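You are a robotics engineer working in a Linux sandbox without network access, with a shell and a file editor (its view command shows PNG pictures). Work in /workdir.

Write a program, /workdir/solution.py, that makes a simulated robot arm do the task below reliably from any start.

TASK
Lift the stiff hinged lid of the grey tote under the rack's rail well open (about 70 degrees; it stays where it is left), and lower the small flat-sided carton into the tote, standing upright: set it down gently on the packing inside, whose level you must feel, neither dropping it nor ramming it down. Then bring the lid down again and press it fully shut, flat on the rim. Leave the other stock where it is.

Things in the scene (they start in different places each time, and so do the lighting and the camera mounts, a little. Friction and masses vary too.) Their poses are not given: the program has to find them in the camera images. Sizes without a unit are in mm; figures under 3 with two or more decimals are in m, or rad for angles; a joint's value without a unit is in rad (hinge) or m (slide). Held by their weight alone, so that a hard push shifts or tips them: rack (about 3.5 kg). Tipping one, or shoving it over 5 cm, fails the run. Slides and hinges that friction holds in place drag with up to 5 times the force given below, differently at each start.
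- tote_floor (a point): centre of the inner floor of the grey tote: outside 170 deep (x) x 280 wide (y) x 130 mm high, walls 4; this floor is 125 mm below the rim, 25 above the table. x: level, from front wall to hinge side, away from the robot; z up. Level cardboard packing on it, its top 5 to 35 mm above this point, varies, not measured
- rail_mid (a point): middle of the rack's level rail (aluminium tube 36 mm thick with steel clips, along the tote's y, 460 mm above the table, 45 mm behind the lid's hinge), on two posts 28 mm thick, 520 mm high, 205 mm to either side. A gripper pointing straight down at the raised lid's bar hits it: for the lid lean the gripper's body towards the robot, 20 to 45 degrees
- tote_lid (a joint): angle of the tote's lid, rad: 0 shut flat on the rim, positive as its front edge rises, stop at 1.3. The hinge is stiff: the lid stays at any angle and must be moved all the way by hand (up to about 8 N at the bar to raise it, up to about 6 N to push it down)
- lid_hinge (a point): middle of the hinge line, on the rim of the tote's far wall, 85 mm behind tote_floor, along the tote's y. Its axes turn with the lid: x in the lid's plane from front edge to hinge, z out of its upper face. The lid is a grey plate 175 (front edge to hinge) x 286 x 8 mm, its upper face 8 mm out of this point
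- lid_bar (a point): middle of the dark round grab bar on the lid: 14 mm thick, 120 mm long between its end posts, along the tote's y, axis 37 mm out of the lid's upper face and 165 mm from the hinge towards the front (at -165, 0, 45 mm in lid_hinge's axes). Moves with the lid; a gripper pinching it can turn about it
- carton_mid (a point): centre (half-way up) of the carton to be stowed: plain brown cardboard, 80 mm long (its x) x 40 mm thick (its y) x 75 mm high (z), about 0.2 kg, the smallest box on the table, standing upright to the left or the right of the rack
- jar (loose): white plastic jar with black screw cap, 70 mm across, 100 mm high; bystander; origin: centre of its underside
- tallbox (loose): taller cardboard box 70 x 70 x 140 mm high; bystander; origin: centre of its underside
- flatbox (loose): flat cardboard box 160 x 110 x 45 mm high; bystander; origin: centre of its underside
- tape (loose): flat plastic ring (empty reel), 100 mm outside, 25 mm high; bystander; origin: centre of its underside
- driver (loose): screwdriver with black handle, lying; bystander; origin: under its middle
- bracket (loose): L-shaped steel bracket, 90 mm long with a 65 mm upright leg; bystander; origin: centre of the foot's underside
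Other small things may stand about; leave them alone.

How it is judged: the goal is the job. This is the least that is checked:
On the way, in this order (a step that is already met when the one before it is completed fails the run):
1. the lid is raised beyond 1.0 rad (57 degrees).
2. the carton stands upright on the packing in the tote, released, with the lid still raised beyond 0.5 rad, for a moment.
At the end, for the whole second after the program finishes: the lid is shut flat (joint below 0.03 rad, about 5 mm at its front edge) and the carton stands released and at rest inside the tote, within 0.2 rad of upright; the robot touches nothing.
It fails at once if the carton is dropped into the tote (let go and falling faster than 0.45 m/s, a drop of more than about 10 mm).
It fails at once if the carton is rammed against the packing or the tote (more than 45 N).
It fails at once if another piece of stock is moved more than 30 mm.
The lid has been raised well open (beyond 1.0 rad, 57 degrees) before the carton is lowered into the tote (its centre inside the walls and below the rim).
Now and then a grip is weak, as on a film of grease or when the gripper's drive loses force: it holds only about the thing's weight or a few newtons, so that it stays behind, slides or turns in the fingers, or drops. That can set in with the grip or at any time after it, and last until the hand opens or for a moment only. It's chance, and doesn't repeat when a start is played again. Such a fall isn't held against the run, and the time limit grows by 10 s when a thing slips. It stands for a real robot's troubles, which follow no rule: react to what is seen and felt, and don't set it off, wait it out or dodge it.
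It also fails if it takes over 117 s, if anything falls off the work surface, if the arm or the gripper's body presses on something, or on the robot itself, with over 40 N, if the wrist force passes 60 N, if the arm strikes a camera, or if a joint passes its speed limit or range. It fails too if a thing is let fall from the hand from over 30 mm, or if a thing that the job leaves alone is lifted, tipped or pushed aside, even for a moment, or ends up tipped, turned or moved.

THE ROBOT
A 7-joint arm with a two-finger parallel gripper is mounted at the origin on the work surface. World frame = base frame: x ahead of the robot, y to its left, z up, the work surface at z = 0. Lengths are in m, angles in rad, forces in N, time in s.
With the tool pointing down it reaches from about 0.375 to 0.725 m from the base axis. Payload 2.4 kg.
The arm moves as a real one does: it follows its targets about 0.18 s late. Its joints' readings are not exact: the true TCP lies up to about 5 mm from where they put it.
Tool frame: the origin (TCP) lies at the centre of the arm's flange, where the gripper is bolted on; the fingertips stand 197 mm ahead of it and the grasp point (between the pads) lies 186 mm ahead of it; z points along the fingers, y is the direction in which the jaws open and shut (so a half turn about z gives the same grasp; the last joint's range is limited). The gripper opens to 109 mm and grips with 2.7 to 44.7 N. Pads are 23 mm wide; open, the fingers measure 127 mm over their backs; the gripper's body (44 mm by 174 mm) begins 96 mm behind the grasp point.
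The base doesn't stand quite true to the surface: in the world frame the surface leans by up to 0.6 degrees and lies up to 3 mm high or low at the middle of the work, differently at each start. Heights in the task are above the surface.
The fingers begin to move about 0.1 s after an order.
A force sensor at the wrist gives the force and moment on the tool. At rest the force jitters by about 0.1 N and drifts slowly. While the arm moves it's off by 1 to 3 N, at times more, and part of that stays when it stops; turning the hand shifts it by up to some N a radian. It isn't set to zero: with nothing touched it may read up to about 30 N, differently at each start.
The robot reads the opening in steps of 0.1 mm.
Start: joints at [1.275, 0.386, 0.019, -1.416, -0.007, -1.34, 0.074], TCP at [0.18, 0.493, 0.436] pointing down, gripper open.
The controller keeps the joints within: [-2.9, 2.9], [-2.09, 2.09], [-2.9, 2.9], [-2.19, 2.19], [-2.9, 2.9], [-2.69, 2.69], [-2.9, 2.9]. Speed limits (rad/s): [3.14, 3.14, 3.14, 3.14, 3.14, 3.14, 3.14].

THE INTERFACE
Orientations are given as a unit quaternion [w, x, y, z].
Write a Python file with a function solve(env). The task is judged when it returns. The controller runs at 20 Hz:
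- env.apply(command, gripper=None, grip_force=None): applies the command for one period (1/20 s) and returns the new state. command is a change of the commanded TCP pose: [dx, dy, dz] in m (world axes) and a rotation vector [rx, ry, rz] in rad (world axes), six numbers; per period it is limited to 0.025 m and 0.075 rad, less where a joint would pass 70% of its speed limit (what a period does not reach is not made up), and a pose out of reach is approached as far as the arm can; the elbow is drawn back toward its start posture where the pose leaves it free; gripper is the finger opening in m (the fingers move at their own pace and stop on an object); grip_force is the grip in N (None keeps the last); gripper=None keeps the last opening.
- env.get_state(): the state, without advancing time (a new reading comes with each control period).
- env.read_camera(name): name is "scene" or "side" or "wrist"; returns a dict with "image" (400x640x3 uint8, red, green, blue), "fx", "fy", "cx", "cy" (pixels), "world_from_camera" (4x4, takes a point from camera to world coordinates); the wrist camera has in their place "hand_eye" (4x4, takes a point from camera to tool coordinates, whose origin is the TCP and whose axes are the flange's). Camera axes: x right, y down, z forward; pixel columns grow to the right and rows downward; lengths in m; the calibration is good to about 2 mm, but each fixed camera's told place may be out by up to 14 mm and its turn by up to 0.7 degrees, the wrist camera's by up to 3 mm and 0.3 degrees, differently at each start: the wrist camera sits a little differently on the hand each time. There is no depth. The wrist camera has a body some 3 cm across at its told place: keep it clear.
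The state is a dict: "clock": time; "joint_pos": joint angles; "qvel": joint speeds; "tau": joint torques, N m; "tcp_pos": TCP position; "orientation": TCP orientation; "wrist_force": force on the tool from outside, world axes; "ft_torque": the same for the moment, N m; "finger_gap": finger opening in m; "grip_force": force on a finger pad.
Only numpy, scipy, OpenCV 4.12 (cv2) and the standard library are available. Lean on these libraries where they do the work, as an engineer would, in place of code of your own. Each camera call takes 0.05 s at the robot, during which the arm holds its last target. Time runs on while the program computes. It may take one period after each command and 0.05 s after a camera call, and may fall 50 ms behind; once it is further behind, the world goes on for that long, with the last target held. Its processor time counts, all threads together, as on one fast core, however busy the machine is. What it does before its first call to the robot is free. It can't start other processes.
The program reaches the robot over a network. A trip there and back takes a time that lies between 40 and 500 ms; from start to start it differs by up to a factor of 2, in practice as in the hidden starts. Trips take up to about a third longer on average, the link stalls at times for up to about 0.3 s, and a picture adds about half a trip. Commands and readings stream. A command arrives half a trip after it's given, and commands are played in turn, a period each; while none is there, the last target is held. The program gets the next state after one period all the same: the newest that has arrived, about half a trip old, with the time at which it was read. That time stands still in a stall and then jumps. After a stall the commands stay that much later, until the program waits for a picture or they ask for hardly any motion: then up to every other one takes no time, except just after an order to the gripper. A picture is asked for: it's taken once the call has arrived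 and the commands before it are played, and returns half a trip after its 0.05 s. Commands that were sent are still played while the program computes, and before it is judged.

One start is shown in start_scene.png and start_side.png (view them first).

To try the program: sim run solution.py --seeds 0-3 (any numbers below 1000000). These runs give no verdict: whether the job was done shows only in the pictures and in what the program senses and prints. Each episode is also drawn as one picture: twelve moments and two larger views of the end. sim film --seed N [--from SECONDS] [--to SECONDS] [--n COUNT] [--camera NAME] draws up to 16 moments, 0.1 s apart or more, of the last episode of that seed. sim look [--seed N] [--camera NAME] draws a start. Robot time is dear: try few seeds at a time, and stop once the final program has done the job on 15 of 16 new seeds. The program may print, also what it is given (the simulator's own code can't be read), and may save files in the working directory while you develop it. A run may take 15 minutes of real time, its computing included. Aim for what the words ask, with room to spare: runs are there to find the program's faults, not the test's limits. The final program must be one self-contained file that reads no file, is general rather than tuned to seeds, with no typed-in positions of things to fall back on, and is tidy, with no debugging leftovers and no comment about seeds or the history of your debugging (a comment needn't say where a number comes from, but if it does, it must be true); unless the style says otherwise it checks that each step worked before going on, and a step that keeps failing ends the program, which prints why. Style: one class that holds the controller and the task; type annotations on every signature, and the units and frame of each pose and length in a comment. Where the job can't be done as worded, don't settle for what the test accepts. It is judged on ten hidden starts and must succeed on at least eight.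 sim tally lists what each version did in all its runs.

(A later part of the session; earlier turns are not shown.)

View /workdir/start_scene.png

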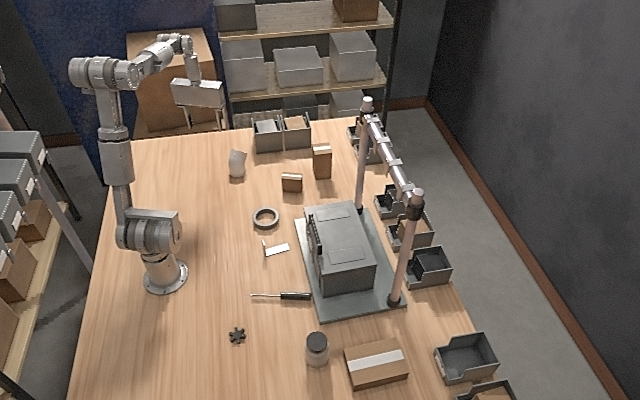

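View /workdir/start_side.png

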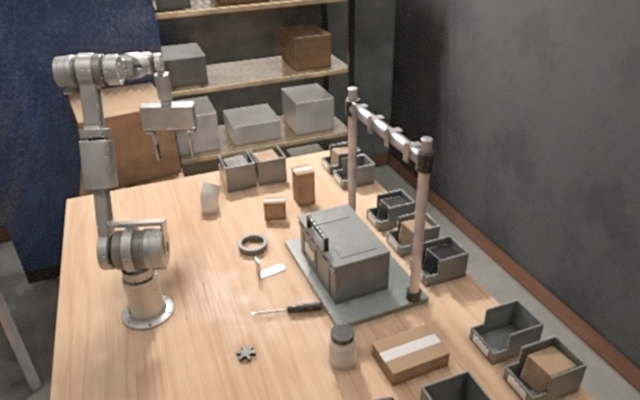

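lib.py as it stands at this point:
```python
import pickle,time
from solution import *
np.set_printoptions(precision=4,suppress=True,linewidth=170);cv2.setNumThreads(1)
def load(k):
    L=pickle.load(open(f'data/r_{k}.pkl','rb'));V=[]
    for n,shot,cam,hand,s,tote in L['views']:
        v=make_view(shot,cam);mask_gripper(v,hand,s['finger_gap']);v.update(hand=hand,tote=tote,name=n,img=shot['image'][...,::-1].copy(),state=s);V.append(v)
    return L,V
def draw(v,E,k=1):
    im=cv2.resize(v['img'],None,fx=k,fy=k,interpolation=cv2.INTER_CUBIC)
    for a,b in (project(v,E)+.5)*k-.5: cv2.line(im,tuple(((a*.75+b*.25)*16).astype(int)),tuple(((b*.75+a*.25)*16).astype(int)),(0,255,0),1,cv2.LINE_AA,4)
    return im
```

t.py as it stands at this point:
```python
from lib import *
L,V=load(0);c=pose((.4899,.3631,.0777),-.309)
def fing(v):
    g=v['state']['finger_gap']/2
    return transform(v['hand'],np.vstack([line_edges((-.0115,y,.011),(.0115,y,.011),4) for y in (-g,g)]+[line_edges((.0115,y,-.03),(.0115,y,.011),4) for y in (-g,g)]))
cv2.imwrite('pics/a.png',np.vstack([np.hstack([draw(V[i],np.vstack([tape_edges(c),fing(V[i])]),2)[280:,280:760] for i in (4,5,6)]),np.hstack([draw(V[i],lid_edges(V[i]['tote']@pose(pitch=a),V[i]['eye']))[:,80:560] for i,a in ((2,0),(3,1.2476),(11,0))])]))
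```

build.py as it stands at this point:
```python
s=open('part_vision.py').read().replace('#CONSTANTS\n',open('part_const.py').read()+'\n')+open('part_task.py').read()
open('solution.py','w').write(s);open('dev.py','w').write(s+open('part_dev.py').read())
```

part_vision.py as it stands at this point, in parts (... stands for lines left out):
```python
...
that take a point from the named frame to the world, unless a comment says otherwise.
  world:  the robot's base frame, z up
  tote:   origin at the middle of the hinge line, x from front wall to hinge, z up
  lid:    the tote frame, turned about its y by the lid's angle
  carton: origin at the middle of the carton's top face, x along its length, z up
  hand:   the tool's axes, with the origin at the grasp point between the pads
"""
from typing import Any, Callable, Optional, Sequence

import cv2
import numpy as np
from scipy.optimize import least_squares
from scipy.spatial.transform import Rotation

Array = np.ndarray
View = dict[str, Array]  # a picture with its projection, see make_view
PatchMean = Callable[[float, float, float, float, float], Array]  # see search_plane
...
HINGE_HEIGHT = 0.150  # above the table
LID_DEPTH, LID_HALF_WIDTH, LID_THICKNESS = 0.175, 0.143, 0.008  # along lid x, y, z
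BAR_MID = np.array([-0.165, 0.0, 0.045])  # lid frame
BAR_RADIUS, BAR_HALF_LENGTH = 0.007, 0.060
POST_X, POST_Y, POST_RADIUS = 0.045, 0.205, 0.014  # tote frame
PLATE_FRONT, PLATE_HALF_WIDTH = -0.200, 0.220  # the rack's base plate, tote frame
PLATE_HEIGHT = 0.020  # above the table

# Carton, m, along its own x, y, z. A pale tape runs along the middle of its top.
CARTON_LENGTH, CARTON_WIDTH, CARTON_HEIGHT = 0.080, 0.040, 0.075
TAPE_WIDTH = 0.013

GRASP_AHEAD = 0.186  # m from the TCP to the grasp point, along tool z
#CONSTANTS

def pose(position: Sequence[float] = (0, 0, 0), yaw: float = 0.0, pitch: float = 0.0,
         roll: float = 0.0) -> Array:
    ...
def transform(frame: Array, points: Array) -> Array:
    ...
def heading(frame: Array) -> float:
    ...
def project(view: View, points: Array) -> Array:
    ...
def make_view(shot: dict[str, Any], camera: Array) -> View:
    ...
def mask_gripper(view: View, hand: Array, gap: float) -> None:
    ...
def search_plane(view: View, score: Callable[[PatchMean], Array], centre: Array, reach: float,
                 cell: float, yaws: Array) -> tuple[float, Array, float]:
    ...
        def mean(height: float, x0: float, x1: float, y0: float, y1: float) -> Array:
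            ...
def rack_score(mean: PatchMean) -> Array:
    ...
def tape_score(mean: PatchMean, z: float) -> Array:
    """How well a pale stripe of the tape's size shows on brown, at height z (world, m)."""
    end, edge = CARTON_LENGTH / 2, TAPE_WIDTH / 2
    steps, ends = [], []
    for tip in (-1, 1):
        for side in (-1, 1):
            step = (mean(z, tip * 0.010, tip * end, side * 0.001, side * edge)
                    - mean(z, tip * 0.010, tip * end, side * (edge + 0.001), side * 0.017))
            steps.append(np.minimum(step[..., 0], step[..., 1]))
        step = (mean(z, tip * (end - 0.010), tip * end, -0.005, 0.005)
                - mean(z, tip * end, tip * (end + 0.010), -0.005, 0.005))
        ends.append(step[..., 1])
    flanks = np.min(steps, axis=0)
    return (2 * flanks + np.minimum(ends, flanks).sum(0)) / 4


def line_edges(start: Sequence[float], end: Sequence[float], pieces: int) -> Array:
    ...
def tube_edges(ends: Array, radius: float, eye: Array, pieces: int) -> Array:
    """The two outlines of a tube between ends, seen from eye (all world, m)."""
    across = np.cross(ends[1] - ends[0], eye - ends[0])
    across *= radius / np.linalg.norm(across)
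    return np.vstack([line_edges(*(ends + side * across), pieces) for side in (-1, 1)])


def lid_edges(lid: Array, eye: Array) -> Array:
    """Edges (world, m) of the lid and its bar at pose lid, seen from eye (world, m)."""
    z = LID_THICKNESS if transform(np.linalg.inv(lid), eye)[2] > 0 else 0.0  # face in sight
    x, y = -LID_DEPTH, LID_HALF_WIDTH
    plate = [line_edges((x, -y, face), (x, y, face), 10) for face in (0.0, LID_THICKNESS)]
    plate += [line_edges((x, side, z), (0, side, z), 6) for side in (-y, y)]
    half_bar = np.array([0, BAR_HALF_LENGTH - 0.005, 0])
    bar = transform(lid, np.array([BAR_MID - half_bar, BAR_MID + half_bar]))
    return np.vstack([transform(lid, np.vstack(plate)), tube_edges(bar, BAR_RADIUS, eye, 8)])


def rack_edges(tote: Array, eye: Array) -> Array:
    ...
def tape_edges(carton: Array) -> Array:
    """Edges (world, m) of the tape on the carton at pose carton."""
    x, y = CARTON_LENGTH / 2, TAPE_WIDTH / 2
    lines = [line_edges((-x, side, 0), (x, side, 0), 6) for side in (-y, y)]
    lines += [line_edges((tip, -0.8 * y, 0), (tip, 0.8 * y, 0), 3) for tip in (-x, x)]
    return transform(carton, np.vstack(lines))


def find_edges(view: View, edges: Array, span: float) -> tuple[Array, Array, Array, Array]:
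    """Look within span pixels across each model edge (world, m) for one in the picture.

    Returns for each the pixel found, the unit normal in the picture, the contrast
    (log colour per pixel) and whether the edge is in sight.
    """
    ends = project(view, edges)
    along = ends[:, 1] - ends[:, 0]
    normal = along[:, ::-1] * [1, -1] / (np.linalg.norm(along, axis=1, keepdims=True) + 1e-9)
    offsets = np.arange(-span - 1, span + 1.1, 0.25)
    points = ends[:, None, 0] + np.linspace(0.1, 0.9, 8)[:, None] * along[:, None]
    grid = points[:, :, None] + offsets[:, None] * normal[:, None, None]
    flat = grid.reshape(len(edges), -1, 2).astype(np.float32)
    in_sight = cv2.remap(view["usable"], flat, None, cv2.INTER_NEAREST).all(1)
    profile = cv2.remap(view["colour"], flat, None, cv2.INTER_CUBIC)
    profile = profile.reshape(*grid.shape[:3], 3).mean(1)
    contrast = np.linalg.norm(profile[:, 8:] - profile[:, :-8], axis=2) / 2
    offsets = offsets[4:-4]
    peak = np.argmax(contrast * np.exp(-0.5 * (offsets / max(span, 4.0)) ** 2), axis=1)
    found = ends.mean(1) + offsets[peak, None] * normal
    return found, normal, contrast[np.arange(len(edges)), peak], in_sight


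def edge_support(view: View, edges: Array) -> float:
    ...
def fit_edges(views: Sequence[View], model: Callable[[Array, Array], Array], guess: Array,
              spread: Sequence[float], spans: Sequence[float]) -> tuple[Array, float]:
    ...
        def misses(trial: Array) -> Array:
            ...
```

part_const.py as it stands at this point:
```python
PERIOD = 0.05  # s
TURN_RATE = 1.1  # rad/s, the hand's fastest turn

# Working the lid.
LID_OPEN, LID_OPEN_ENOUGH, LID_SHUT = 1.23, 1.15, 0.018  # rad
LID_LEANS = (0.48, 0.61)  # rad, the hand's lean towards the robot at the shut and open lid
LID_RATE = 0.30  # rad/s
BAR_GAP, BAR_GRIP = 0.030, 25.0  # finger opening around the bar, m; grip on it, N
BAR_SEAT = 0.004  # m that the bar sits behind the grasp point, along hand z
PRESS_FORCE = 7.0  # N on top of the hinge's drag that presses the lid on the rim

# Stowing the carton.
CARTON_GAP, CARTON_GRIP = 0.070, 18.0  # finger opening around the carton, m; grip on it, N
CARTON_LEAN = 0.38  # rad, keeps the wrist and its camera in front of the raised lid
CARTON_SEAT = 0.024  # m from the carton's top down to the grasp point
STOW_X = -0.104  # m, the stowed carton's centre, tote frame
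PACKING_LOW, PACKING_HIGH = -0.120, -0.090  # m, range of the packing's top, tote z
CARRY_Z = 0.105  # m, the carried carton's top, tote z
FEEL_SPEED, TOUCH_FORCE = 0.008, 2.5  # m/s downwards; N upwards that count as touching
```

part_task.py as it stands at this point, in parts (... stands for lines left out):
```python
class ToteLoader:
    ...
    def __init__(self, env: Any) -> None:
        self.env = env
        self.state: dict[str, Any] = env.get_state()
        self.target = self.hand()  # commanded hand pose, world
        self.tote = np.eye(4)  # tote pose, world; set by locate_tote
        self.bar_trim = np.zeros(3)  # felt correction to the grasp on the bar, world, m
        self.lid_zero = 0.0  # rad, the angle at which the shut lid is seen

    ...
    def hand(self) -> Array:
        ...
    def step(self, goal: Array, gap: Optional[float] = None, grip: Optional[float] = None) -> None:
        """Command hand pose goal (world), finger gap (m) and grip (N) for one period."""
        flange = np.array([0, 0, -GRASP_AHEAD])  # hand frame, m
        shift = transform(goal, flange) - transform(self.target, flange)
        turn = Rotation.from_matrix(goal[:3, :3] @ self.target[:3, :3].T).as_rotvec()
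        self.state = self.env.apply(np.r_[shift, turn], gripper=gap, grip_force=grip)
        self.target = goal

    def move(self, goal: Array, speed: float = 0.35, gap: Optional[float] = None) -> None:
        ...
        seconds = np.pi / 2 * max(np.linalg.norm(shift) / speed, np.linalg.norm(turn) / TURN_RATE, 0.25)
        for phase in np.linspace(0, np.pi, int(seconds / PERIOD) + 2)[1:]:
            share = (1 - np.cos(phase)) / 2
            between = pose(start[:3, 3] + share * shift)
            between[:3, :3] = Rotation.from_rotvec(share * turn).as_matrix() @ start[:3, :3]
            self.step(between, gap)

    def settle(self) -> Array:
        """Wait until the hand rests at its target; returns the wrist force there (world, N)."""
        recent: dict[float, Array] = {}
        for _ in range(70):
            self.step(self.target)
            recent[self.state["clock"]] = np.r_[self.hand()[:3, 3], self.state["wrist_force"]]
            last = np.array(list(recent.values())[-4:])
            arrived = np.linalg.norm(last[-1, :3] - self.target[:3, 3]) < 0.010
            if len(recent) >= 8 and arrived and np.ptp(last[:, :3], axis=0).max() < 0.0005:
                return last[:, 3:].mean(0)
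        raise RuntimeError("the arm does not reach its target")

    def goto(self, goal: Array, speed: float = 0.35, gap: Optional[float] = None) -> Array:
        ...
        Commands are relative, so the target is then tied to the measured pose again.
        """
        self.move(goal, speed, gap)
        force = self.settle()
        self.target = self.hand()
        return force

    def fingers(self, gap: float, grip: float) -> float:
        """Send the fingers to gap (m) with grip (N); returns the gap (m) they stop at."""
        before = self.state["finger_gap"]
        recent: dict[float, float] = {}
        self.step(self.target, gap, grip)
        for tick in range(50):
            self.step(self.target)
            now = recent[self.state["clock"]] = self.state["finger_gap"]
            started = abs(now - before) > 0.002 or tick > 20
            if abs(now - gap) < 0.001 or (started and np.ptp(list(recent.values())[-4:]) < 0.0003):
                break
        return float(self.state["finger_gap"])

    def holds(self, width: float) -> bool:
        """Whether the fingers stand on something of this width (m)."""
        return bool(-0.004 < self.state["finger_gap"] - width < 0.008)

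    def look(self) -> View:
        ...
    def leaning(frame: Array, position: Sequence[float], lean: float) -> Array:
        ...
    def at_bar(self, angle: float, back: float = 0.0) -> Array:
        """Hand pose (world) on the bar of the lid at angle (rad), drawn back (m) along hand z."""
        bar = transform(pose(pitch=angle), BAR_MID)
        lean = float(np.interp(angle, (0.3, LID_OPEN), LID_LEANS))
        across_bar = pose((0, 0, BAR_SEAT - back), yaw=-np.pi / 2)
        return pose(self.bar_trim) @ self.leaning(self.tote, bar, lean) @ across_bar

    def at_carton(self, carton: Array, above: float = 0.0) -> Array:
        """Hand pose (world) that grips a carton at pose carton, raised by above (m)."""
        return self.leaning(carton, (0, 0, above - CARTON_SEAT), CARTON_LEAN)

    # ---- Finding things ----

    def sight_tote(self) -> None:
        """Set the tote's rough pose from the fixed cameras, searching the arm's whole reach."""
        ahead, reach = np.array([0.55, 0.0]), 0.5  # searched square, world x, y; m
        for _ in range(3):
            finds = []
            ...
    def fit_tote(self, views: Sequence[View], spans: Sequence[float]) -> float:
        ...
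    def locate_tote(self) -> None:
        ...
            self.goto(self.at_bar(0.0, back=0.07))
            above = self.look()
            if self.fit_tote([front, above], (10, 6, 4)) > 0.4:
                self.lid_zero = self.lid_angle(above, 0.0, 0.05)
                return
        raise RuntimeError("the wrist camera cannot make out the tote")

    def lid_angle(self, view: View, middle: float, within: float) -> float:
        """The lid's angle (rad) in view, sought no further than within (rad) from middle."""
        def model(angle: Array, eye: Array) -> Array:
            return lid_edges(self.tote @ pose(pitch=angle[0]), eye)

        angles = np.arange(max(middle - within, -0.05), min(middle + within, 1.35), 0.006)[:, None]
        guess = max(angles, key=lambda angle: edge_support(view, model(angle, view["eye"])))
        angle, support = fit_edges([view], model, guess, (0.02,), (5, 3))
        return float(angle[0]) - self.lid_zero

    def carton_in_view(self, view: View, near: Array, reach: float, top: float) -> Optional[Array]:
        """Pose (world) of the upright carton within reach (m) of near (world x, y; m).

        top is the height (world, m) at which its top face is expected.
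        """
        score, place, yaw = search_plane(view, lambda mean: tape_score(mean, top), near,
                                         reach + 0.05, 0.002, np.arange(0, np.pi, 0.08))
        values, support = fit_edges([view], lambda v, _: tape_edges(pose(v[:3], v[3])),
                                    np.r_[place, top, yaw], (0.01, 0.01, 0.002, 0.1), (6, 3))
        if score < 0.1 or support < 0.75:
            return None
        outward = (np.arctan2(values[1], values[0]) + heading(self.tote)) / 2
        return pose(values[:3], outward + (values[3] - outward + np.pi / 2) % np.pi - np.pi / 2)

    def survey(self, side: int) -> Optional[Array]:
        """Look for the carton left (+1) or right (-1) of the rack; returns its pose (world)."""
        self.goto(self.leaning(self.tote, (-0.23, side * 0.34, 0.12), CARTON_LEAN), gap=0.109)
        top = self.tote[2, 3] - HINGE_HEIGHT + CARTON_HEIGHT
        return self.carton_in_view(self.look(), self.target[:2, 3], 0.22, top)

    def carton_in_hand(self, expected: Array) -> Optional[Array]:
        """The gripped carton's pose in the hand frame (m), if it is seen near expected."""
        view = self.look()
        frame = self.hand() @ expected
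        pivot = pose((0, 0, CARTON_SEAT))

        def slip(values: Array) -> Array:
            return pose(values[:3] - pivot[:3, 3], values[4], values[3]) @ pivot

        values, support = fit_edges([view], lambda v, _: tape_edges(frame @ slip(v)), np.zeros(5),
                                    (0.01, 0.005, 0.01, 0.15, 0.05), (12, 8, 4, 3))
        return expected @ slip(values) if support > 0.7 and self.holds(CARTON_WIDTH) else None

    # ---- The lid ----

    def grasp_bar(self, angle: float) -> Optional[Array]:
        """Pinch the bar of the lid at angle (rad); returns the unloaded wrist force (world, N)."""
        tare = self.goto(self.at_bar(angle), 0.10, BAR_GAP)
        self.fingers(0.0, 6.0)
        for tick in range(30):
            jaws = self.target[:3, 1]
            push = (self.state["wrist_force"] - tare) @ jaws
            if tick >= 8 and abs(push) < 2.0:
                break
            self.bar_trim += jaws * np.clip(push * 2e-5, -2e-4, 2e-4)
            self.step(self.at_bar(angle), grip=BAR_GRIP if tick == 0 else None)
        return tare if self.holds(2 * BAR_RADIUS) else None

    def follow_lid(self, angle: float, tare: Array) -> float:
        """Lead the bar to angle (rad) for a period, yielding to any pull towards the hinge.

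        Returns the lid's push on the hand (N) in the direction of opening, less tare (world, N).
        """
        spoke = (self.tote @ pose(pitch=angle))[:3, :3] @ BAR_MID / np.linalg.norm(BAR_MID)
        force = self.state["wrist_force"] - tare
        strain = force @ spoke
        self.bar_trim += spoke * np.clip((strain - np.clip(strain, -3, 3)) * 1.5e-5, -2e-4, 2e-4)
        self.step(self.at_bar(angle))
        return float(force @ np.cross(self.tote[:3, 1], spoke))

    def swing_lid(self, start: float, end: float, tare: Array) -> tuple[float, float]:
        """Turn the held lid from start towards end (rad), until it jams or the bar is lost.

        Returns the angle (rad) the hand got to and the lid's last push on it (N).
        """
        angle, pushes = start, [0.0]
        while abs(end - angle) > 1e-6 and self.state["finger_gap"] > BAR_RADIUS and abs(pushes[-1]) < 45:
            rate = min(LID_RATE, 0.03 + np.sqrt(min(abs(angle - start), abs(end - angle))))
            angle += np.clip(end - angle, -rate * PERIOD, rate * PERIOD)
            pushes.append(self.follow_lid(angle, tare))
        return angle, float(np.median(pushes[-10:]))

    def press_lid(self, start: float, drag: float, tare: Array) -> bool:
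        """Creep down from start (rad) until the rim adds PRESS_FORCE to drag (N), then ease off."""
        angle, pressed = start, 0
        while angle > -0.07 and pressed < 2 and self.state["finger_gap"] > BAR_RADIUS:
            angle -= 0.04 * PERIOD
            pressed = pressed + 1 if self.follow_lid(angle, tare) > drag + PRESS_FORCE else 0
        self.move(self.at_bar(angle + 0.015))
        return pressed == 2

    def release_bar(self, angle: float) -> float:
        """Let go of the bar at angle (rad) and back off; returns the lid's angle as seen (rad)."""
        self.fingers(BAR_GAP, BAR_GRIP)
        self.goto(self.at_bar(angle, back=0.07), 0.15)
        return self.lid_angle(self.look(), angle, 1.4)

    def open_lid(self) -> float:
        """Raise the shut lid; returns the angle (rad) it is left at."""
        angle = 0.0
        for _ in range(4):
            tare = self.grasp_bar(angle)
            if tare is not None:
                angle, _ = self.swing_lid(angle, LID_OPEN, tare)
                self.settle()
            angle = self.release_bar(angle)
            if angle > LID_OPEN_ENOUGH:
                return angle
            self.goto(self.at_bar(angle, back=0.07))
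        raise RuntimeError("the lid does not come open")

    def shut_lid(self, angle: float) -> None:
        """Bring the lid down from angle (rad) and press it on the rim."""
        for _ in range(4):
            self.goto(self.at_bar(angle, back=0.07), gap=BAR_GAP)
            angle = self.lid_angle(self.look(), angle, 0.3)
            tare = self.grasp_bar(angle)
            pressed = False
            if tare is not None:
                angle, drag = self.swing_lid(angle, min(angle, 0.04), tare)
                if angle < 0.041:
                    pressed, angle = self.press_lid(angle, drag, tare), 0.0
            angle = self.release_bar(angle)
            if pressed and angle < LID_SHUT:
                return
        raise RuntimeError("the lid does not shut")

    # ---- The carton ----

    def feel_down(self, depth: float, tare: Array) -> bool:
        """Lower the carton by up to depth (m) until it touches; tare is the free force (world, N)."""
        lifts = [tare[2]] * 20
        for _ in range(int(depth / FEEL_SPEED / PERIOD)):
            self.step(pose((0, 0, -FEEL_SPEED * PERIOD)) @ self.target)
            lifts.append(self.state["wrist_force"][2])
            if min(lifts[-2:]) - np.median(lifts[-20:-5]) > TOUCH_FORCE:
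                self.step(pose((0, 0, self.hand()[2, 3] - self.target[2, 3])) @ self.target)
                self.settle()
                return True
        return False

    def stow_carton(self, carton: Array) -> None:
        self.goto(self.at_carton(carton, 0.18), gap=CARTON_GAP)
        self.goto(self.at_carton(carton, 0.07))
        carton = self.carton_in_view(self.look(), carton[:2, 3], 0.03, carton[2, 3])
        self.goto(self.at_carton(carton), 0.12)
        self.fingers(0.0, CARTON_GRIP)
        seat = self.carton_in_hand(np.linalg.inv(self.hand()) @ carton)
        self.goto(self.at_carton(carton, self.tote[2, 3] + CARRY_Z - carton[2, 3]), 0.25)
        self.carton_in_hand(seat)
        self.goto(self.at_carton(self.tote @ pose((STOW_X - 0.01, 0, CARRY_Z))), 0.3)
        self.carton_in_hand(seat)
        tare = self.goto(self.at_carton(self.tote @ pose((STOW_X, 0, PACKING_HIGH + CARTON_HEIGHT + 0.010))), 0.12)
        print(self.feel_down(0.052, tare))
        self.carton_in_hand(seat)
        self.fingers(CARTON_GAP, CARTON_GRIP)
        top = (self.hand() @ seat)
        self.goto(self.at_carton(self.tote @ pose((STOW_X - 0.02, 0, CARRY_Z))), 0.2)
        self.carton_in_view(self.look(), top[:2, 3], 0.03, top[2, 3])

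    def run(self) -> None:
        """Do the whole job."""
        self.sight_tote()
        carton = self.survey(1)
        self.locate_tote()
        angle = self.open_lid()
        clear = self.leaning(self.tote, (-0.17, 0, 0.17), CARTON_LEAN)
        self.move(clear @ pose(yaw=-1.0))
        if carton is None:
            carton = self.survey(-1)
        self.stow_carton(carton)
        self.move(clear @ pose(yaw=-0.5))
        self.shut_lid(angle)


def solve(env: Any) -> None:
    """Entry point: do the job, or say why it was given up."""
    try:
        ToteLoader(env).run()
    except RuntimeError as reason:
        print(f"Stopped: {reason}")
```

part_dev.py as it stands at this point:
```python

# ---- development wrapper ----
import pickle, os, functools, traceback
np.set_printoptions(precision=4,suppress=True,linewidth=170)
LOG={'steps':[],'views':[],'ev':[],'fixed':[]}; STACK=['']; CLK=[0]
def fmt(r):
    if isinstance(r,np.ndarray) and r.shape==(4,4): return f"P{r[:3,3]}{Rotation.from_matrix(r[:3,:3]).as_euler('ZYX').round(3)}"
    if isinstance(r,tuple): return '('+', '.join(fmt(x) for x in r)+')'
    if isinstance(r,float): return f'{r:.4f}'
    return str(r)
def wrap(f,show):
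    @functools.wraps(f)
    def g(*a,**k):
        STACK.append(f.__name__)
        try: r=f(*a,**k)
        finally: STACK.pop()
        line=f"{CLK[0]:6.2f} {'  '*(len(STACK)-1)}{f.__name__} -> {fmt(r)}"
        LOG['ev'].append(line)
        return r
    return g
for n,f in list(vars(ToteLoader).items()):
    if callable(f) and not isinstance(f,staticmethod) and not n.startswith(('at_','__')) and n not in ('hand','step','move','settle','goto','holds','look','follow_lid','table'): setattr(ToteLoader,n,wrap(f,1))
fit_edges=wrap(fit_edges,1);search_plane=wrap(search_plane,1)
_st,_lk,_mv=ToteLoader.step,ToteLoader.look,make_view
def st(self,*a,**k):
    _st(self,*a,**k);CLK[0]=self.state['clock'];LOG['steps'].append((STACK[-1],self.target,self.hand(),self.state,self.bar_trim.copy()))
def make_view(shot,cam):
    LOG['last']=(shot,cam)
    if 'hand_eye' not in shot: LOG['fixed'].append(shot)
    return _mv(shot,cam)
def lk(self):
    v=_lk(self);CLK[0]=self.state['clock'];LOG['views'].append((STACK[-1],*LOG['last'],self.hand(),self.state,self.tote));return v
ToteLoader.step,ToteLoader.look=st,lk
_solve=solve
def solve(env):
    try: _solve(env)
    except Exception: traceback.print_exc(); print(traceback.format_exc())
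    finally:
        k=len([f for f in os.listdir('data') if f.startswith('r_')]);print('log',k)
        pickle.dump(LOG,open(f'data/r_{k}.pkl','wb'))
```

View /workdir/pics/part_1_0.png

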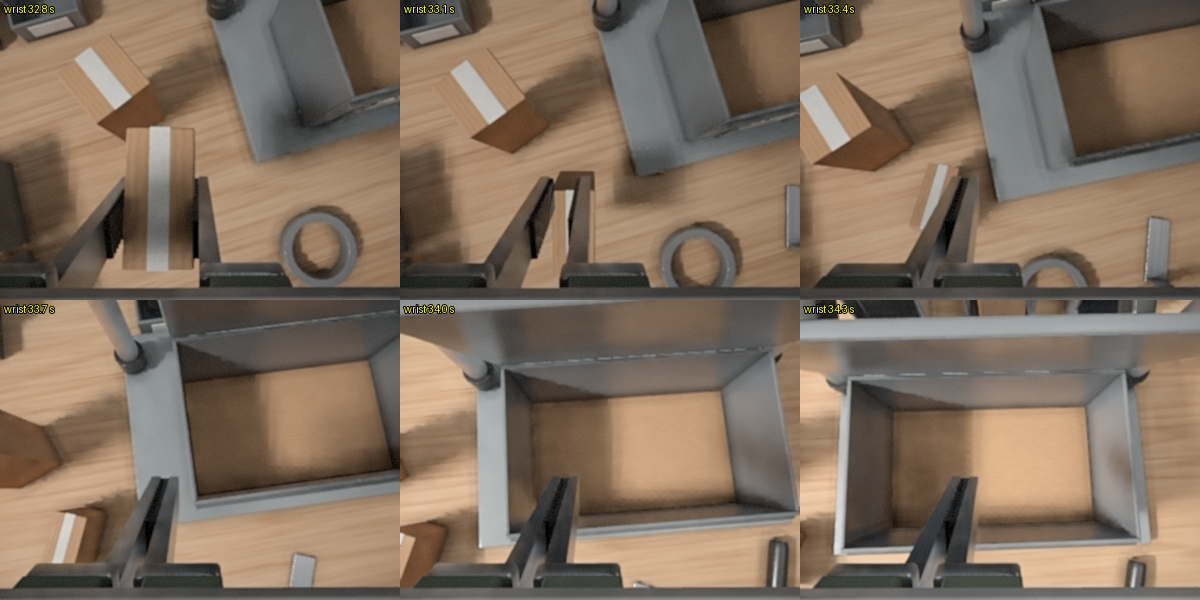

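```bash
cd /workdir; cat > t.py <<'E'
from lib import *
L,V=load(0)
for i in (2,11):
    v=V[i];print([ (round(a,2),round(edge_support(v,lid_edges(v['tote']@pose(pitch=a),v['eye'])),2)) for a in np.arange(-.08,.1,.01).tolist()])
cv2.imwrite('pics/a.png',np.hstack([draw(V[i],lid_edges(V[11]['tote']@pose(pitch=a),V[i]['eye']),4)[300:1300,x:x+480] for i,a,x in ((2,0,850),(3,1.2476,780),(11,0,850))]))
E
python3 t.py
```

View /workdir/pics/a.png

```text
[(-0.08, 0.52), (-0.07, 0.46), (-0.06, 0.54), (-0.05, 0.62), (-0.04, 0.62), (-0.03, 0.76), (-0.02, 0.64), (-0.01, 0.49), (-0.0, 0.69), (0.01, 0.68), (0.02, 0.8), (0.03, 0.65), (0.04, 0.77), (0.05, 0.61), (0.06, 0.55), (0.07, 0.58), (0.08, 0.63), (0.09, 0.41)]
[(-0.08, 0.56), (-0.07, 0.61), (-0.06, 0.77), (-0.05, 0.83), (-0.04, 0.6), (-0.03, 0.39), (-0.02, 0.62), (-0.01, 0.86), (-0.0, 0.66), (0.01, 0.63), (0.02, 0.7), (0.03, 0.67), (0.04, 0.63), (0.05, 0.54), (0.06, 0.5), (0.07, 0.38), (0.08, 0.37), (0.09, 0.39)]
```

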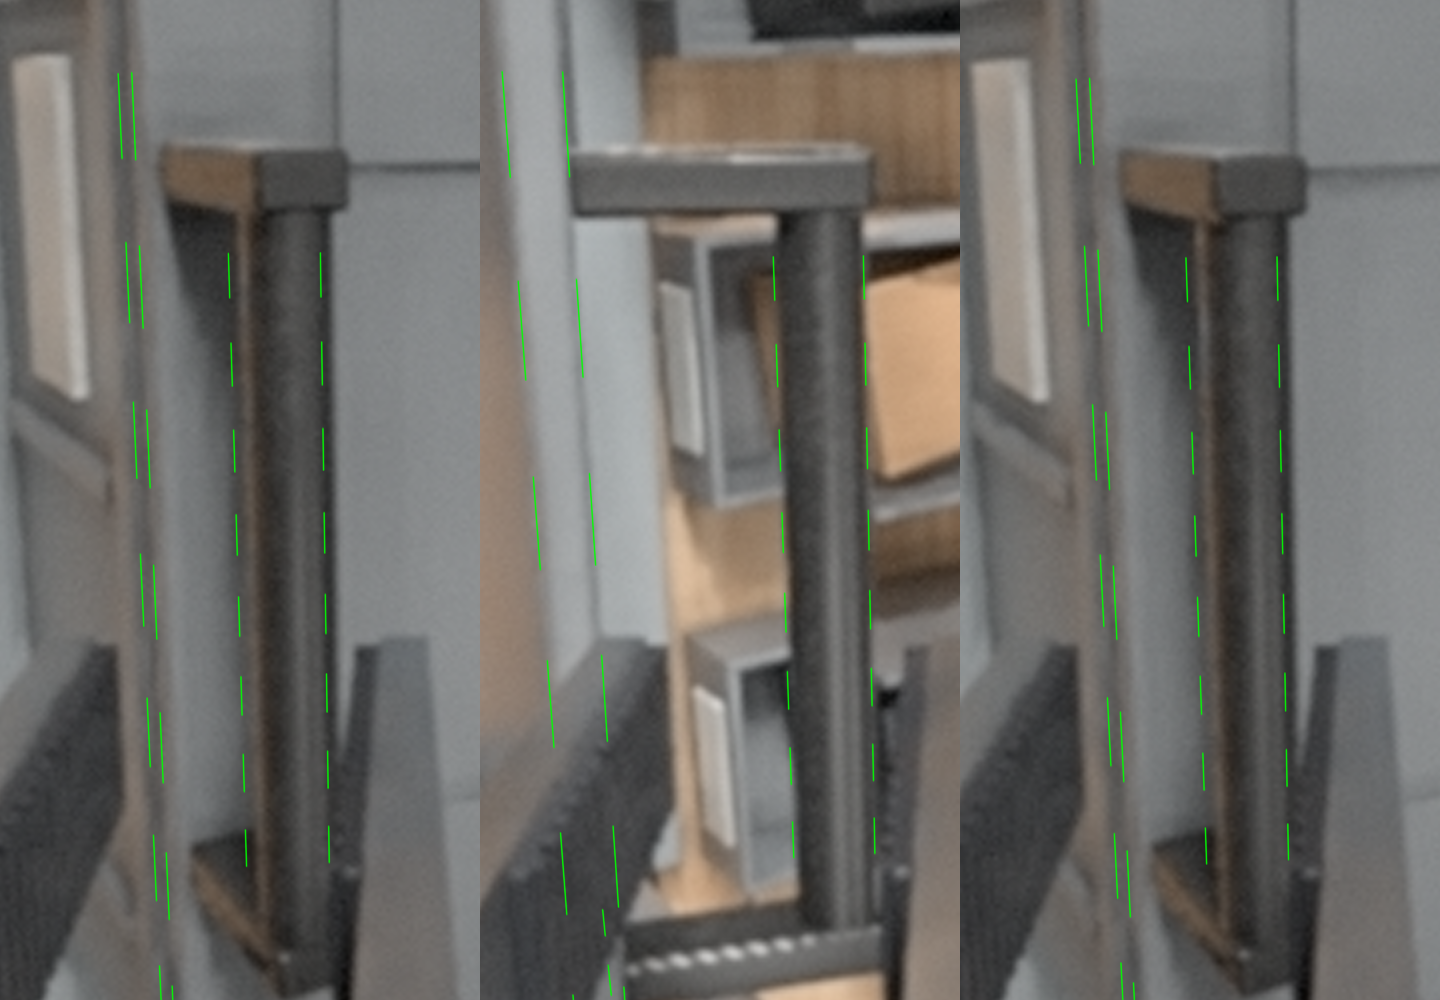

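```bash
cd /workdir; cat > ed.py <<'E'
import re
def sub(f,a,b):
    s=open(f).read();assert s.count(a)==1,(s.count(a),a);open(f,'w').write(s.replace(a,b))
def between(f,a,b,new):
    s=open(f).read();i=s.index(a);j=s.index(b,i);open(f,'w').write(s[:i]+new+s[j:])
V,C,T='part_vision.py','part_const.py','part_task.py'
E
cat > e1.py <<'E'
from ed import *
sub(V,'TAPE_WIDTH = 0.013','TAPE_LENGTH, TAPE_WIDTH = 0.081, 0.0124')
sub(V,'end, edge = CARTON_LENGTH / 2','end, edge = TAPE_LENGTH / 2')
between(V,'def lid_edges','def find_edges','''def bar_edges(lid: Array, radius: float, eye: Array, pieces: int) -> Array:
    """Outlines (world, m) at radius (m) round the bar of the lid at pose lid, seen from eye."""
    half = np.array([0, BAR_HALF_LENGTH - 0.003, 0])
    return tube_edges(transform(lid, np.array([BAR_MID - half, BAR_MID + half])), radius, eye, pieces)


def bar_score(view: View, lid: Array) -> float:
    """How clearly (-1 to 1) a dark bar shows where the lid at pose lid (world) has it."""
    bands = [[bar_edges(lid, BAR_RADIUS + way * margin, view["eye"], 24).mean(1)
              for margin in (0.001, 0.002, 0.003)] for way in (-1, 1)]
    pixels = project(view, np.array(bands)).reshape(6, -1, 2).astype(np.float32)
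    blue = cv2.remap(view["colour"], pixels, None, cv2.INTER_LINEAR)[..., 2]
    in_sight = cv2.remap(view["usable"], pixels, None, cv2.INTER_NEAREST).all(0)
    votes = np.tanh((blue[3:].mean(0) - blue[:3].mean(0)) / 0.3) * in_sight
    sides = votes.reshape(2, -1).sum(1) / np.maximum(in_sight.reshape(2, -1).sum(1), 12)
    return float(sides.mean() + sides.min()) / 2


def rack_edges(tote: Array, eye: Array) -> Array:
    """Edges (world, m) of the rack with the shut tote at pose tote, seen from eye (world, m)."""
    x, y, z = -LID_DEPTH, LID_HALF_WIDTH, LID_THICKNESS
    lines = [line_edges((end, -y, z), (end, y, z), 10) for end in (x, 0)]
    lines += [line_edges((x, side, z), (0, side, z), 6) for side in (-y, y)]
    x, y, z = PLATE_FRONT, PLATE_HALF_WIDTH, PLATE_HEIGHT - HINGE_HEIGHT
    lines += [line_edges((x, -y, z), (x, y, z), 10)]
    lines += [line_edges((x, side, z), (x / 2, side, z), 3) for side in (-y, y)]
    posts = [tube_edges(transform(tote, np.array([[POST_X, side, -0.05], [POST_X, side, 0.2]])),
                        POST_RADIUS, eye, 5) for side in (-POST_Y, POST_Y)]
    return np.vstack([transform(tote, np.vstack(lines)), bar_edges(tote, BAR_RADIUS, eye, 10), *posts])


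def tape_edges(carton: Array, width: float = TAPE_WIDTH) -> Array:
    """Edges (world, m) of a tape of this width (m) on the carton at pose carton."""
    x, y = TAPE_LENGTH / 2, width / 2
    lines = [line_edges((-0.9 * x, side, 0), (0.9 * x, side, 0), 6) for side in (-y, y)]
    lines += [line_edges((tip, -0.8 * y, 0), (tip, 0.8 * y, 0), 4) for tip in (-x, x)]
    return transform(carton, np.vstack(lines))


''')
sub(C,'LID_RATE = 0.30','LID_RATE = 0.27')
sub(C,'1.23, 1.15, 0.018','1.23, 1.15, 0.022')
sub(C,'0.008, 2.5','0.008, 3.0')
sub(C,'PRESS_FORCE = 7.0','PRESS_FORCE = 6.0')
between(T,'    def move(','    def settle','''    def path(self, goals: Sequence[Array], speed: float, overlap: float = 0.3) -> list[Array]:
        """Hand poses (world), one a period, by way of goals, peaking at speed (m/s).

        Each straight leg starts overlap (s) before the last one ends, rounding the corner.
        """
        legs, begin, end = [], 0.0, 0.0
        for start, goal in zip([self.target, *goals], goals):
            shift = goal[:3, 3] - start[:3, 3]
            turn = Rotation.from_matrix(goal[:3, :3] @ start[:3, :3].T).as_rotvec()
            seconds = np.pi / 2 * max(np.linalg.norm(shift) / speed, np.linalg.norm(turn) / TURN_RATE, 0.25)
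            legs.append((begin, seconds, shift, turn))
            end = begin + seconds
            begin = end - overlap
        times = np.arange(PERIOD, end + PERIOD, PERIOD)[:, None]
        poses = np.tile(self.target, (len(times), 1, 1))
        for begin, seconds, shift, turn in legs:
            share = (1 - np.cos(np.pi * np.clip((times - begin) / seconds, 0, 1))) / 2
            poses[:, :3, 3] += share * shift
            poses[:, :3, :3] = Rotation.from_rotvec(share * turn).as_matrix() @ poses[:, :3, :3]
        return list(poses)

''')
between(T,'    def goto(','    def fingers','''    def goto(self, *goals: Array, speed: float = 0.35, gap: Optional[float] = None) -> Array:
        """Move through free air by way of goals (world) at up to speed (m/s), fingers to gap (m).

        Commands are relative, so at rest the target is tied to the measured pose again.
        Returns the wrist force there (world, N).
        """
        for goal in self.path(goals, speed):
            self.step(goal, gap)
        force = self.settle()
        self.target = self.hand()
        return force

    def relax(self) -> None:
        """Stop pushing on what blocks the hand, by taking the target back to where it is."""
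        self.step(pose(self.hand()[:3, 3] - self.target[:3, 3]) @ self.target)
        self.settle()

''')
between(T,'    def lid_angle(','    def carton_in_view','''    def lid_angle(self, view: View, middle: float, within: float) -> float:
        """The lid's angle (rad) in view, sought first within (rad) of middle, then anywhere."""
        for span in (within, 1.4):
            angles = np.arange(max(middle - span, -0.06), min(middle + span, 1.36), 0.004)
            scores = np.array([bar_score(view, self.tote @ pose(pitch=angle)) for angle in angles])
            if scores.max() > 0.3:
                peak = np.abs(angles - angles[scores.argmax()]) < 0.03
                weights = np.maximum(scores - 0.75 * scores.max(), 0) * peak
                return float(np.average(angles, weights=weights)) - self.lid_zero
        raise RuntimeError("the wrist camera cannot make out the lid's bar")

''')
between(T,'    def carton_in_view','def solve','''    def carton_in_view(self, view: View, near: Array, reach: float,
                       tops: Sequence[float]) -> Optional[Array]:
        """Pose (world) of the upright carton within reach (m) of near (world x, y; m), if seen.

        tops are the heights (world, m) at which its top face may be.
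        """
        finds = [(*search_plane(view, lambda mean: tape_score(mean, top), near, reach + 0.05,
                                0.002, np.arange(0, np.pi, 0.08)), top) for top in tops]
        score, place, yaw, top = max(finds, key=lambda find: find[0])
        values, support = fit_edges([view], lambda v, _: tape_edges(pose(v[:3], v[3]), v[4]),
                                    np.r_[place, top, yaw, TAPE_WIDTH],
                                    (0.01, 0.01, 0.002 + np.ptp(tops), 0.1, 0.001), (6, 3))
        if score < 0.1 or support < 0.75 or abs(values[4] - TAPE_WIDTH) > 0.003:
            return None
        outward = (np.arctan2(values[1], values[0]) + heading(self.tote)) / 2
        return pose(values[:3], outward + (values[3] - outward + np.pi / 2) % np.pi - np.pi / 2)

    def survey(self, side: int, floors: Sequence[float] = (0.0,)) -> Optional[Array]:
        """Look for the carton left (+1) or right (-1) of the rack; returns its pose (world).

        floors are the heights above the table (m) on which it may stand.
        """
        self.goto(self.leaning(self.tote, (-0.23, side * 0.33, 0.13), CARTON_LEAN), gap=FULL_GAP)
        tops = np.add(floors, self.tote[2, 3] - HINGE_HEIGHT + CARTON_HEIGHT)
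        return self.carton_in_view(self.look(), self.target[:2, 3], 0.22, tops)

    def carton_in_tote(self) -> bool:
        """Lift the open hand over the tote and see whether the carton stands upright in it."""
        over = self.tote @ pose((STOW_X - 0.02, 0, CARRY_Z))
        self.goto(self.at_carton(over), speed=0.2, gap=FULL_GAP)
        tops = self.tote[2, 3] + CARTON_HEIGHT + np.linspace(PACKING_LOW, PACKING_HIGH, 4)
        carton = self.carton_in_view(self.look(), over[:2, 3], 0.14, tops)
        if carton is None:
            return False
        x, y, _ = transform(np.linalg.inv(self.tote), carton[:3, 3])
        return bool(-LID_DEPTH < x < 0 and abs(y) < LID_HALF_WIDTH)

    def slip_in_hand(self) -> Optional[Array]:
        """How the held carton has left its seat: along its x and z (m), and in pitch (rad)."""
        view = self.look()
        pivot = self.hand() @ np.linalg.inv(self.leaning(np.eye(4), (0, 0, 0), CARTON_LEAN))

        def model(v: Array, _: Array) -> Array:
            return tape_edges(pivot @ pose((v[0], v[3], v[1]), v[4], v[2]) @ pose((0, 0, CARTON_SEAT)), v[5])

        fits = []
        for pitch, drop in product((0.0, -0.3, 0.3), (0.0, 0.012, 0.024)):
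            fits.append(fit_edges([view], model, np.array([0, -drop, pitch, 0, 0, TAPE_WIDTH]),
                                  (0.01, 0.01, 0.15, 0.004, 0.005, 0.0005), (12, 5, 3)))
            if fits[-1][1] > 0.9:
                break
        values, support = max(fits, key=lambda fit: fit[1])
        return values[:3] if support > 0.75 else None

    # ---- The lid ----

    def grasp_bar(self, angle: float) -> Optional[Array]:
        """Pinch the bar of the lid at angle (rad); returns the unloaded wrist force (world, N)."""
        tare = self.goto(self.at_bar(angle), speed=0.10, gap=BAR_GAP)
        self.fingers(0.0, LIGHT_GRIP)
        self.step(self.target, grip=BAR_GRIP)
        return tare if self.holds(2 * BAR_RADIUS) else None

    def follow_lid(self, angle: float, tare: Array) -> float:
        """Lead the bar to angle (rad) for a period, yielding to strain to or from the hinge.

        Returns the lid's push on the hand (N) in the direction of opening, less tare (world, N).
        """
        axis = self.tote[:3, 1]
        opening = np.cross(axis, self.hand()[:3, 3] - self.tote[:3, 3])
        opening /= np.linalg.norm(opening)
        spoke = np.cross(opening, axis)
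        force = self.state["wrist_force"] - tare
        strain = force @ spoke - np.clip(force @ spoke, -FREE_STRAIN, FREE_STRAIN)
        self.bar_trim += spoke * np.clip(strain, -15, 15) * YIELD_RATE * PERIOD
        self.step(pose(self.bar_trim) @ self.at_bar(angle))
        return float(force @ opening)

    def swing_lid(self, start: float, end: float, tare: Array) -> tuple[float, float]:
        """Turn the held lid from start towards end (rad), until it jams or the bar is lost.

        Returns the angle (rad) the hand got to and the lid's last push (N) less tare (world, N).
        """
        angle, pushes = start, [0.0]
        self.bar_trim = np.zeros(3)
        while abs(end - angle) > 1e-6 and self.holds(2 * BAR_RADIUS) and abs(pushes[-1]) < JAM_FORCE:
            rate = min(LID_RATE, 0.03 + 0.8 * np.sqrt(min(abs(angle - start), abs(end - angle))))
            angle += np.clip(end - angle, -rate * PERIOD, rate * PERIOD)
            pushes.append(self.follow_lid(angle, tare))
        return angle, float(np.median(pushes[-15:]))

    def press_lid(self, start: float, drag: float, tare: Array) -> bool:
        """Creep down from start (rad) until the rim adds PRESS_FORCE to the hinge's drag (N).

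        tare is the unloaded wrist force (world, N). Returns whether the rim was felt.
        """
        angle, pressed = start, 0
        while angle > -0.06 and pressed < 2 and self.holds(2 * BAR_RADIUS):
            angle -= PRESS_RATE * PERIOD * self.fresh
            pressed = pressed + 1 if self.follow_lid(angle, tare) > drag + PRESS_FORCE else 0
        return pressed == 2

    def release_bar(self, angle: float) -> float:
        """Let go of the bar at angle (rad) and back off; returns the lid's angle as seen (rad)."""
        held = self.holds(2 * BAR_RADIUS)
        if held:
            self.relax()
            self.fingers(BAR_GAP, BAR_GRIP)
        else:
            print("The fingers have lost the bar.")
        self.goto(self.at_bar(angle, back=STANDOFF), speed=0.15)
        return self.lid_angle(self.look(), angle, 0.15 if held else 0.6)

    def face_bar(self, angle: float, *via: Array) -> float:
        """Go by way of via (world) to stand off the bar at angle (rad); returns the angle seen."""
        self.goto(*via, self.at_bar(angle, back=STANDOFF), gap=BAR_GAP)
        return max(self.lid_angle(self.look(), angle, 0.15), 0.0)

    def open_lid(self) -> float:
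        """Raise the shut lid; returns the angle (rad) it is left at."""
        angle = 0.0
        for _ in range(TRIES):
            tare = self.grasp_bar(angle)
            if tare is not None:
                angle, _ = self.swing_lid(angle, LID_OPEN, tare)
                self.settle()
            angle = self.release_bar(angle)
            if angle > LID_OPEN_ENOUGH:
                return angle
            angle = self.face_bar(angle)
        raise RuntimeError("the lid does not come open")

    def shut_lid(self, angle: float) -> None:
        """Bring the lid down from angle (rad) and press it on the rim."""
        angle, drag = self.face_bar(angle, self.clear_of_lid()), 0.0
        for _ in range(TRIES):
            tare = self.grasp_bar(angle)
            pressed = False
            if tare is not None:
                angle, push = self.swing_lid(angle, min(angle, LID_AJAR), tare)
                if angle < LID_AJAR + 1e-3:
                    drag = drag or push
                    pressed, angle = self.press_lid(angle, drag, tare), 0.0
            angle = self.release_bar(angle)
            if pressed and angle < LID_SHUT:
                return
            angle = self.face_bar(angle)
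        raise RuntimeError("the lid does not shut")

    # ---- The carton ----

    def grasp_carton(self, carton: Array, *via: Array) -> bool:
        """Go by way of via to the carton near pose carton (all world) and grip it."""
        high = self.tote[2, 3] + CARRY_Z - carton[2, 3]
        self.goto(*via, self.at_carton(carton, high), self.at_carton(carton, STANDOFF), gap=CARTON_GAP)
        seen = self.carton_in_view(self.look(), carton[:2, 3], 0.03, [carton[2, 3]])
        if seen is None:
            return False
        self.goto(self.at_carton(seen), speed=0.12)
        self.fingers(0.0, CARTON_GRIP)
        return self.holds(CARTON_WIDTH)

    def carry_into_tote(self) -> bool:
        """Carry the carton over the rim to hang above the packing; False if it is lost."""
        over = self.at_carton(self.tote @ pose((STOW_X, 0, CARRY_Z)))
        inside = self.at_carton(self.tote @ pose((STOW_X, 0, PACKING_HIGH + CARTON_HEIGHT + HOVER)))
        raised = pose((0, 0, over[2, 3] - self.target[2, 3])) @ self.target
        for goal in self.path([raised, over, inside], CARRY_SPEED, overlap=0.25):
            if not self.holds(CARTON_WIDTH):
                break
            self.step(goal)
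        self.settle()
        return self.holds(CARTON_WIDTH)

    def feel_down(self, lowest: float) -> bool:
        """Creep down until the carton is borne from below, at most to hand height lowest (world, m)."""
        lifts = [self.settle()[2]] * 25  # upward wrist force, N
        while self.target[2, 3] > lowest and self.holds(CARTON_WIDTH):
            self.step(pose((0, 0, -FEEL_SPEED * PERIOD * self.fresh)) @ self.target)
            lifts.append(self.state["wrist_force"][2])
            borne = np.median(lifts[-25:-5]) + TOUCH_FORCE
            if lifts[-1] > borne:
                self.step(pose((0, 0, (self.hand()[2, 3] - self.target[2, 3]) / 2)) @ self.target)
                if self.settle()[2] > borne - TOUCH_FORCE / 3:
                    return True
        return False

    def set_down(self) -> None:
        """Lower the carton that hangs in the tote onto the packing, and let it go."""
        slip = self.slip_in_hand()
        rise, pitch = (-HOVER, 0.0) if slip is None else slip[1:]
        corner_dip = CARTON_LENGTH / 2 * abs(np.sin(pitch))  # m
        free = max(HOVER - FEEL_MARGIN + min(rise, 0.0) - corner_dip, 0.0)  # m surely without contact
        for goal in self.path([pose((0, 0, -free)) @ self.target], 0.06):
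            self.step(goal)
        lowest = self.tote[2, 3] + PACKING_LOW + CARTON_HEIGHT - CARTON_SEAT - 0.012  # world, m
        if self.feel_down(lowest):
            if abs(pitch) > 0.1:
                print("The carton has turned in the fingers: letting it pivot flat on the packing.")
                for goal in self.path([pose((0, 0, -corner_dip)) @ self.target], 2 * FEEL_SPEED):
                    self.step(goal, grip=LIGHT_GRIP)
                self.settle()
            self.relax()
        elif self.holds(CARTON_WIDTH):
            print("Below the lowest packing level with no firm touch: the carton slides in the fingers.")
        else:
            print("The carton has slipped from the fingers inside the tote.")
            self.goto(pose((0, 0, HOVER)) @ self.target)
        self.fingers(CARTON_GAP, CARTON_GRIP)

    def stow_carton(self, carton: Optional[Array]) -> None:
        """Stand the carton in the tote; carton is its pose (world) if it has been seen already."""
        side, via, floors = -1, [self.clear_of_lid()], [0.0]
        for _ in range(TRIES):
            if carton is None:
                for goal in self.path(via, 0.35):
                    self.step(goal)
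                via, carton = [], self.survey(side, floors)
            if carton is None:
                side = -side
                continue
            side = 1 if transform(np.linalg.inv(self.tote), carton[:3, 3])[1] > 0 else -1
            if self.grasp_carton(carton, *via) and self.carry_into_tote():
                self.set_down()
            else:
                print("The carton is not in the fingers: looking for it again.")
                self.goto(pose((0, 0, self.tote[2, 3] + CARRY_Z - self.target[2, 3])) @ self.target)
            over_tote = abs(transform(np.linalg.inv(self.tote), self.target[:3, 3])[1]) < LID_HALF_WIDTH
            if over_tote and self.carton_in_tote():
                return
            carton, via, floors = None, [], [0.0, PLATE_HEIGHT]
        raise RuntimeError("the carton is not found standing upright, or cannot be held")

    def run(self) -> None:
        """Do the whole job."""
        self.sight_tote()
        carton = self.survey(1)
        self.locate_tote()
        angle = self.open_lid()
        self.stow_carton(carton)
        self.shut_lid(angle)
        print("Done: the carton stands in the tote and the lid is shut.")


''')
sub(T,'    # ---- Finding things','''    def clear_of_lid(self) -> Array:
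        """Hand pose (world) in front of the raised lid, on the way between bar and carton."""
        return self.leaning(self.tote, (-0.15, 0, 0.19), CARTON_LEAN) @ pose(yaw=-0.8)

    # ---- Finding things''')
sub(T,'back=0.07','back=STANDOFF')
sub(T,'return pose(self.bar_trim) @ self.leaning','return self.leaning')
sub(T,'''        self.state = self.env.apply(np.r_[shift, turn], gripper=gap, grip_force=grip)
''','''        clock = self.state["clock"]
        self.state = self.env.apply(np.r_[shift, turn], gripper=gap, grip_force=grip)
        self.fresh = self.state["clock"] > clock
''')
sub(T,'''        self.target = self.hand()  # comm''','''        self.fresh = True  # False while the link stalls
        self.target = self.hand()  # comm''')
sub(T,'felt correction to the grasp on the bar',"felt correction to the bar's arc")
sub(T,'''"""Whether the fingers stand on something of this width (m)."""
        return bool(-0.004 < self.state["finger_gap"] - width < 0.008)''','''"""Whether something of this width (m) keeps the closing fingers apart."""
        return bool(self.state["finger_gap"] > width - 0.004)''')
sub(V,'from typing','from itertools import product\nfrom typing')
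sub(C,"TURN_RATE = 1.1  # rad/s, the hand's fastest turn\n","""TURN_RATE = 1.1  # rad/s, the hand's fastest turn
FULL_GAP, LIGHT_GRIP = 0.109, 6.0  # widest finger opening, m; a grip that lets things settle, N
STANDOFF = 0.070  # m short of a grasp at which the hand stops to look
TRIES = 4  # of each step
""")
sub(C,'LID_RATE = 0.27  # rad/s','''LID_AJAR = 0.04  # rad, where the swing ends and pressing begins
LID_RATE, PRESS_RATE = 0.27, 0.035  # rad/s''')
sub(C,'\n# Stowing','''JAM_FORCE = 45.0  # N along the arc that end a swing
FREE_STRAIN, YIELD_RATE = 6.0, 0.0003  # N across the arc that are let be; m/s per N beyond

# Stowing''')
sub(C,'FEEL_SPEED,','''CARRY_SPEED = 0.28  # m/s
HOVER, FEEL_MARGIN = 0.040, 0.008  # m above the highest packing: grip is checked, feeling begins
FEEL_SPEED,''')
E
python3 e1.py; sed -i "s/'hand','step','move'/'hand','step','path','clear_of_lid'/" part_dev.py; python3 build.py; cat > t.py <<'E'
from lib import *
L,V=load(0)
o=ToteLoader.__new__(ToteLoader);o.tote=V[11]['tote'];o.lid_zero=0
for i in (2,3,10,11):
    v=V[i];A=np.arange(-.06,1.36,.004);t=time.process_time();s=np.array([bar_score(v,o.tote@pose(pitch=a)) for a in A]);b=A[s.argmax()]
    print(b,s.max(),s[abs(A-b)>.05].max(),time.process_time()-t,o.lid_angle(v,0,1.4))
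for i in (5,6,7):
    o.look=lambda:V[i];o.hand=lambda:V[i]['hand'];t=time.process_time();print(o.slip_in_hand(),time.process_time()-t)
E
python3 t.py
```

```text
0.02800000000000008 0.8321636120478313 0.5933187007904053 0.17491825199999989 0.026012424676632895
0.24800000000000028 0.8331478663853236 0.596308708190918 0.1705743860000002 0.2497758938619097
0.2520000000000003 0.8355416059494019 0.5862196882565817 0.17294871899999986 0.2561096733143174
0.02800000000000008 0.8456151882807414 0.6036407152811687 0.16451369000000016 0.02894431818247754
[ 0.0004 -0.0013 -0.0028] 0.01894572200000022
[ 0.0005 -0.0007 -0.001 ] 0.01764890000000019
None 0.17385012100000008
```

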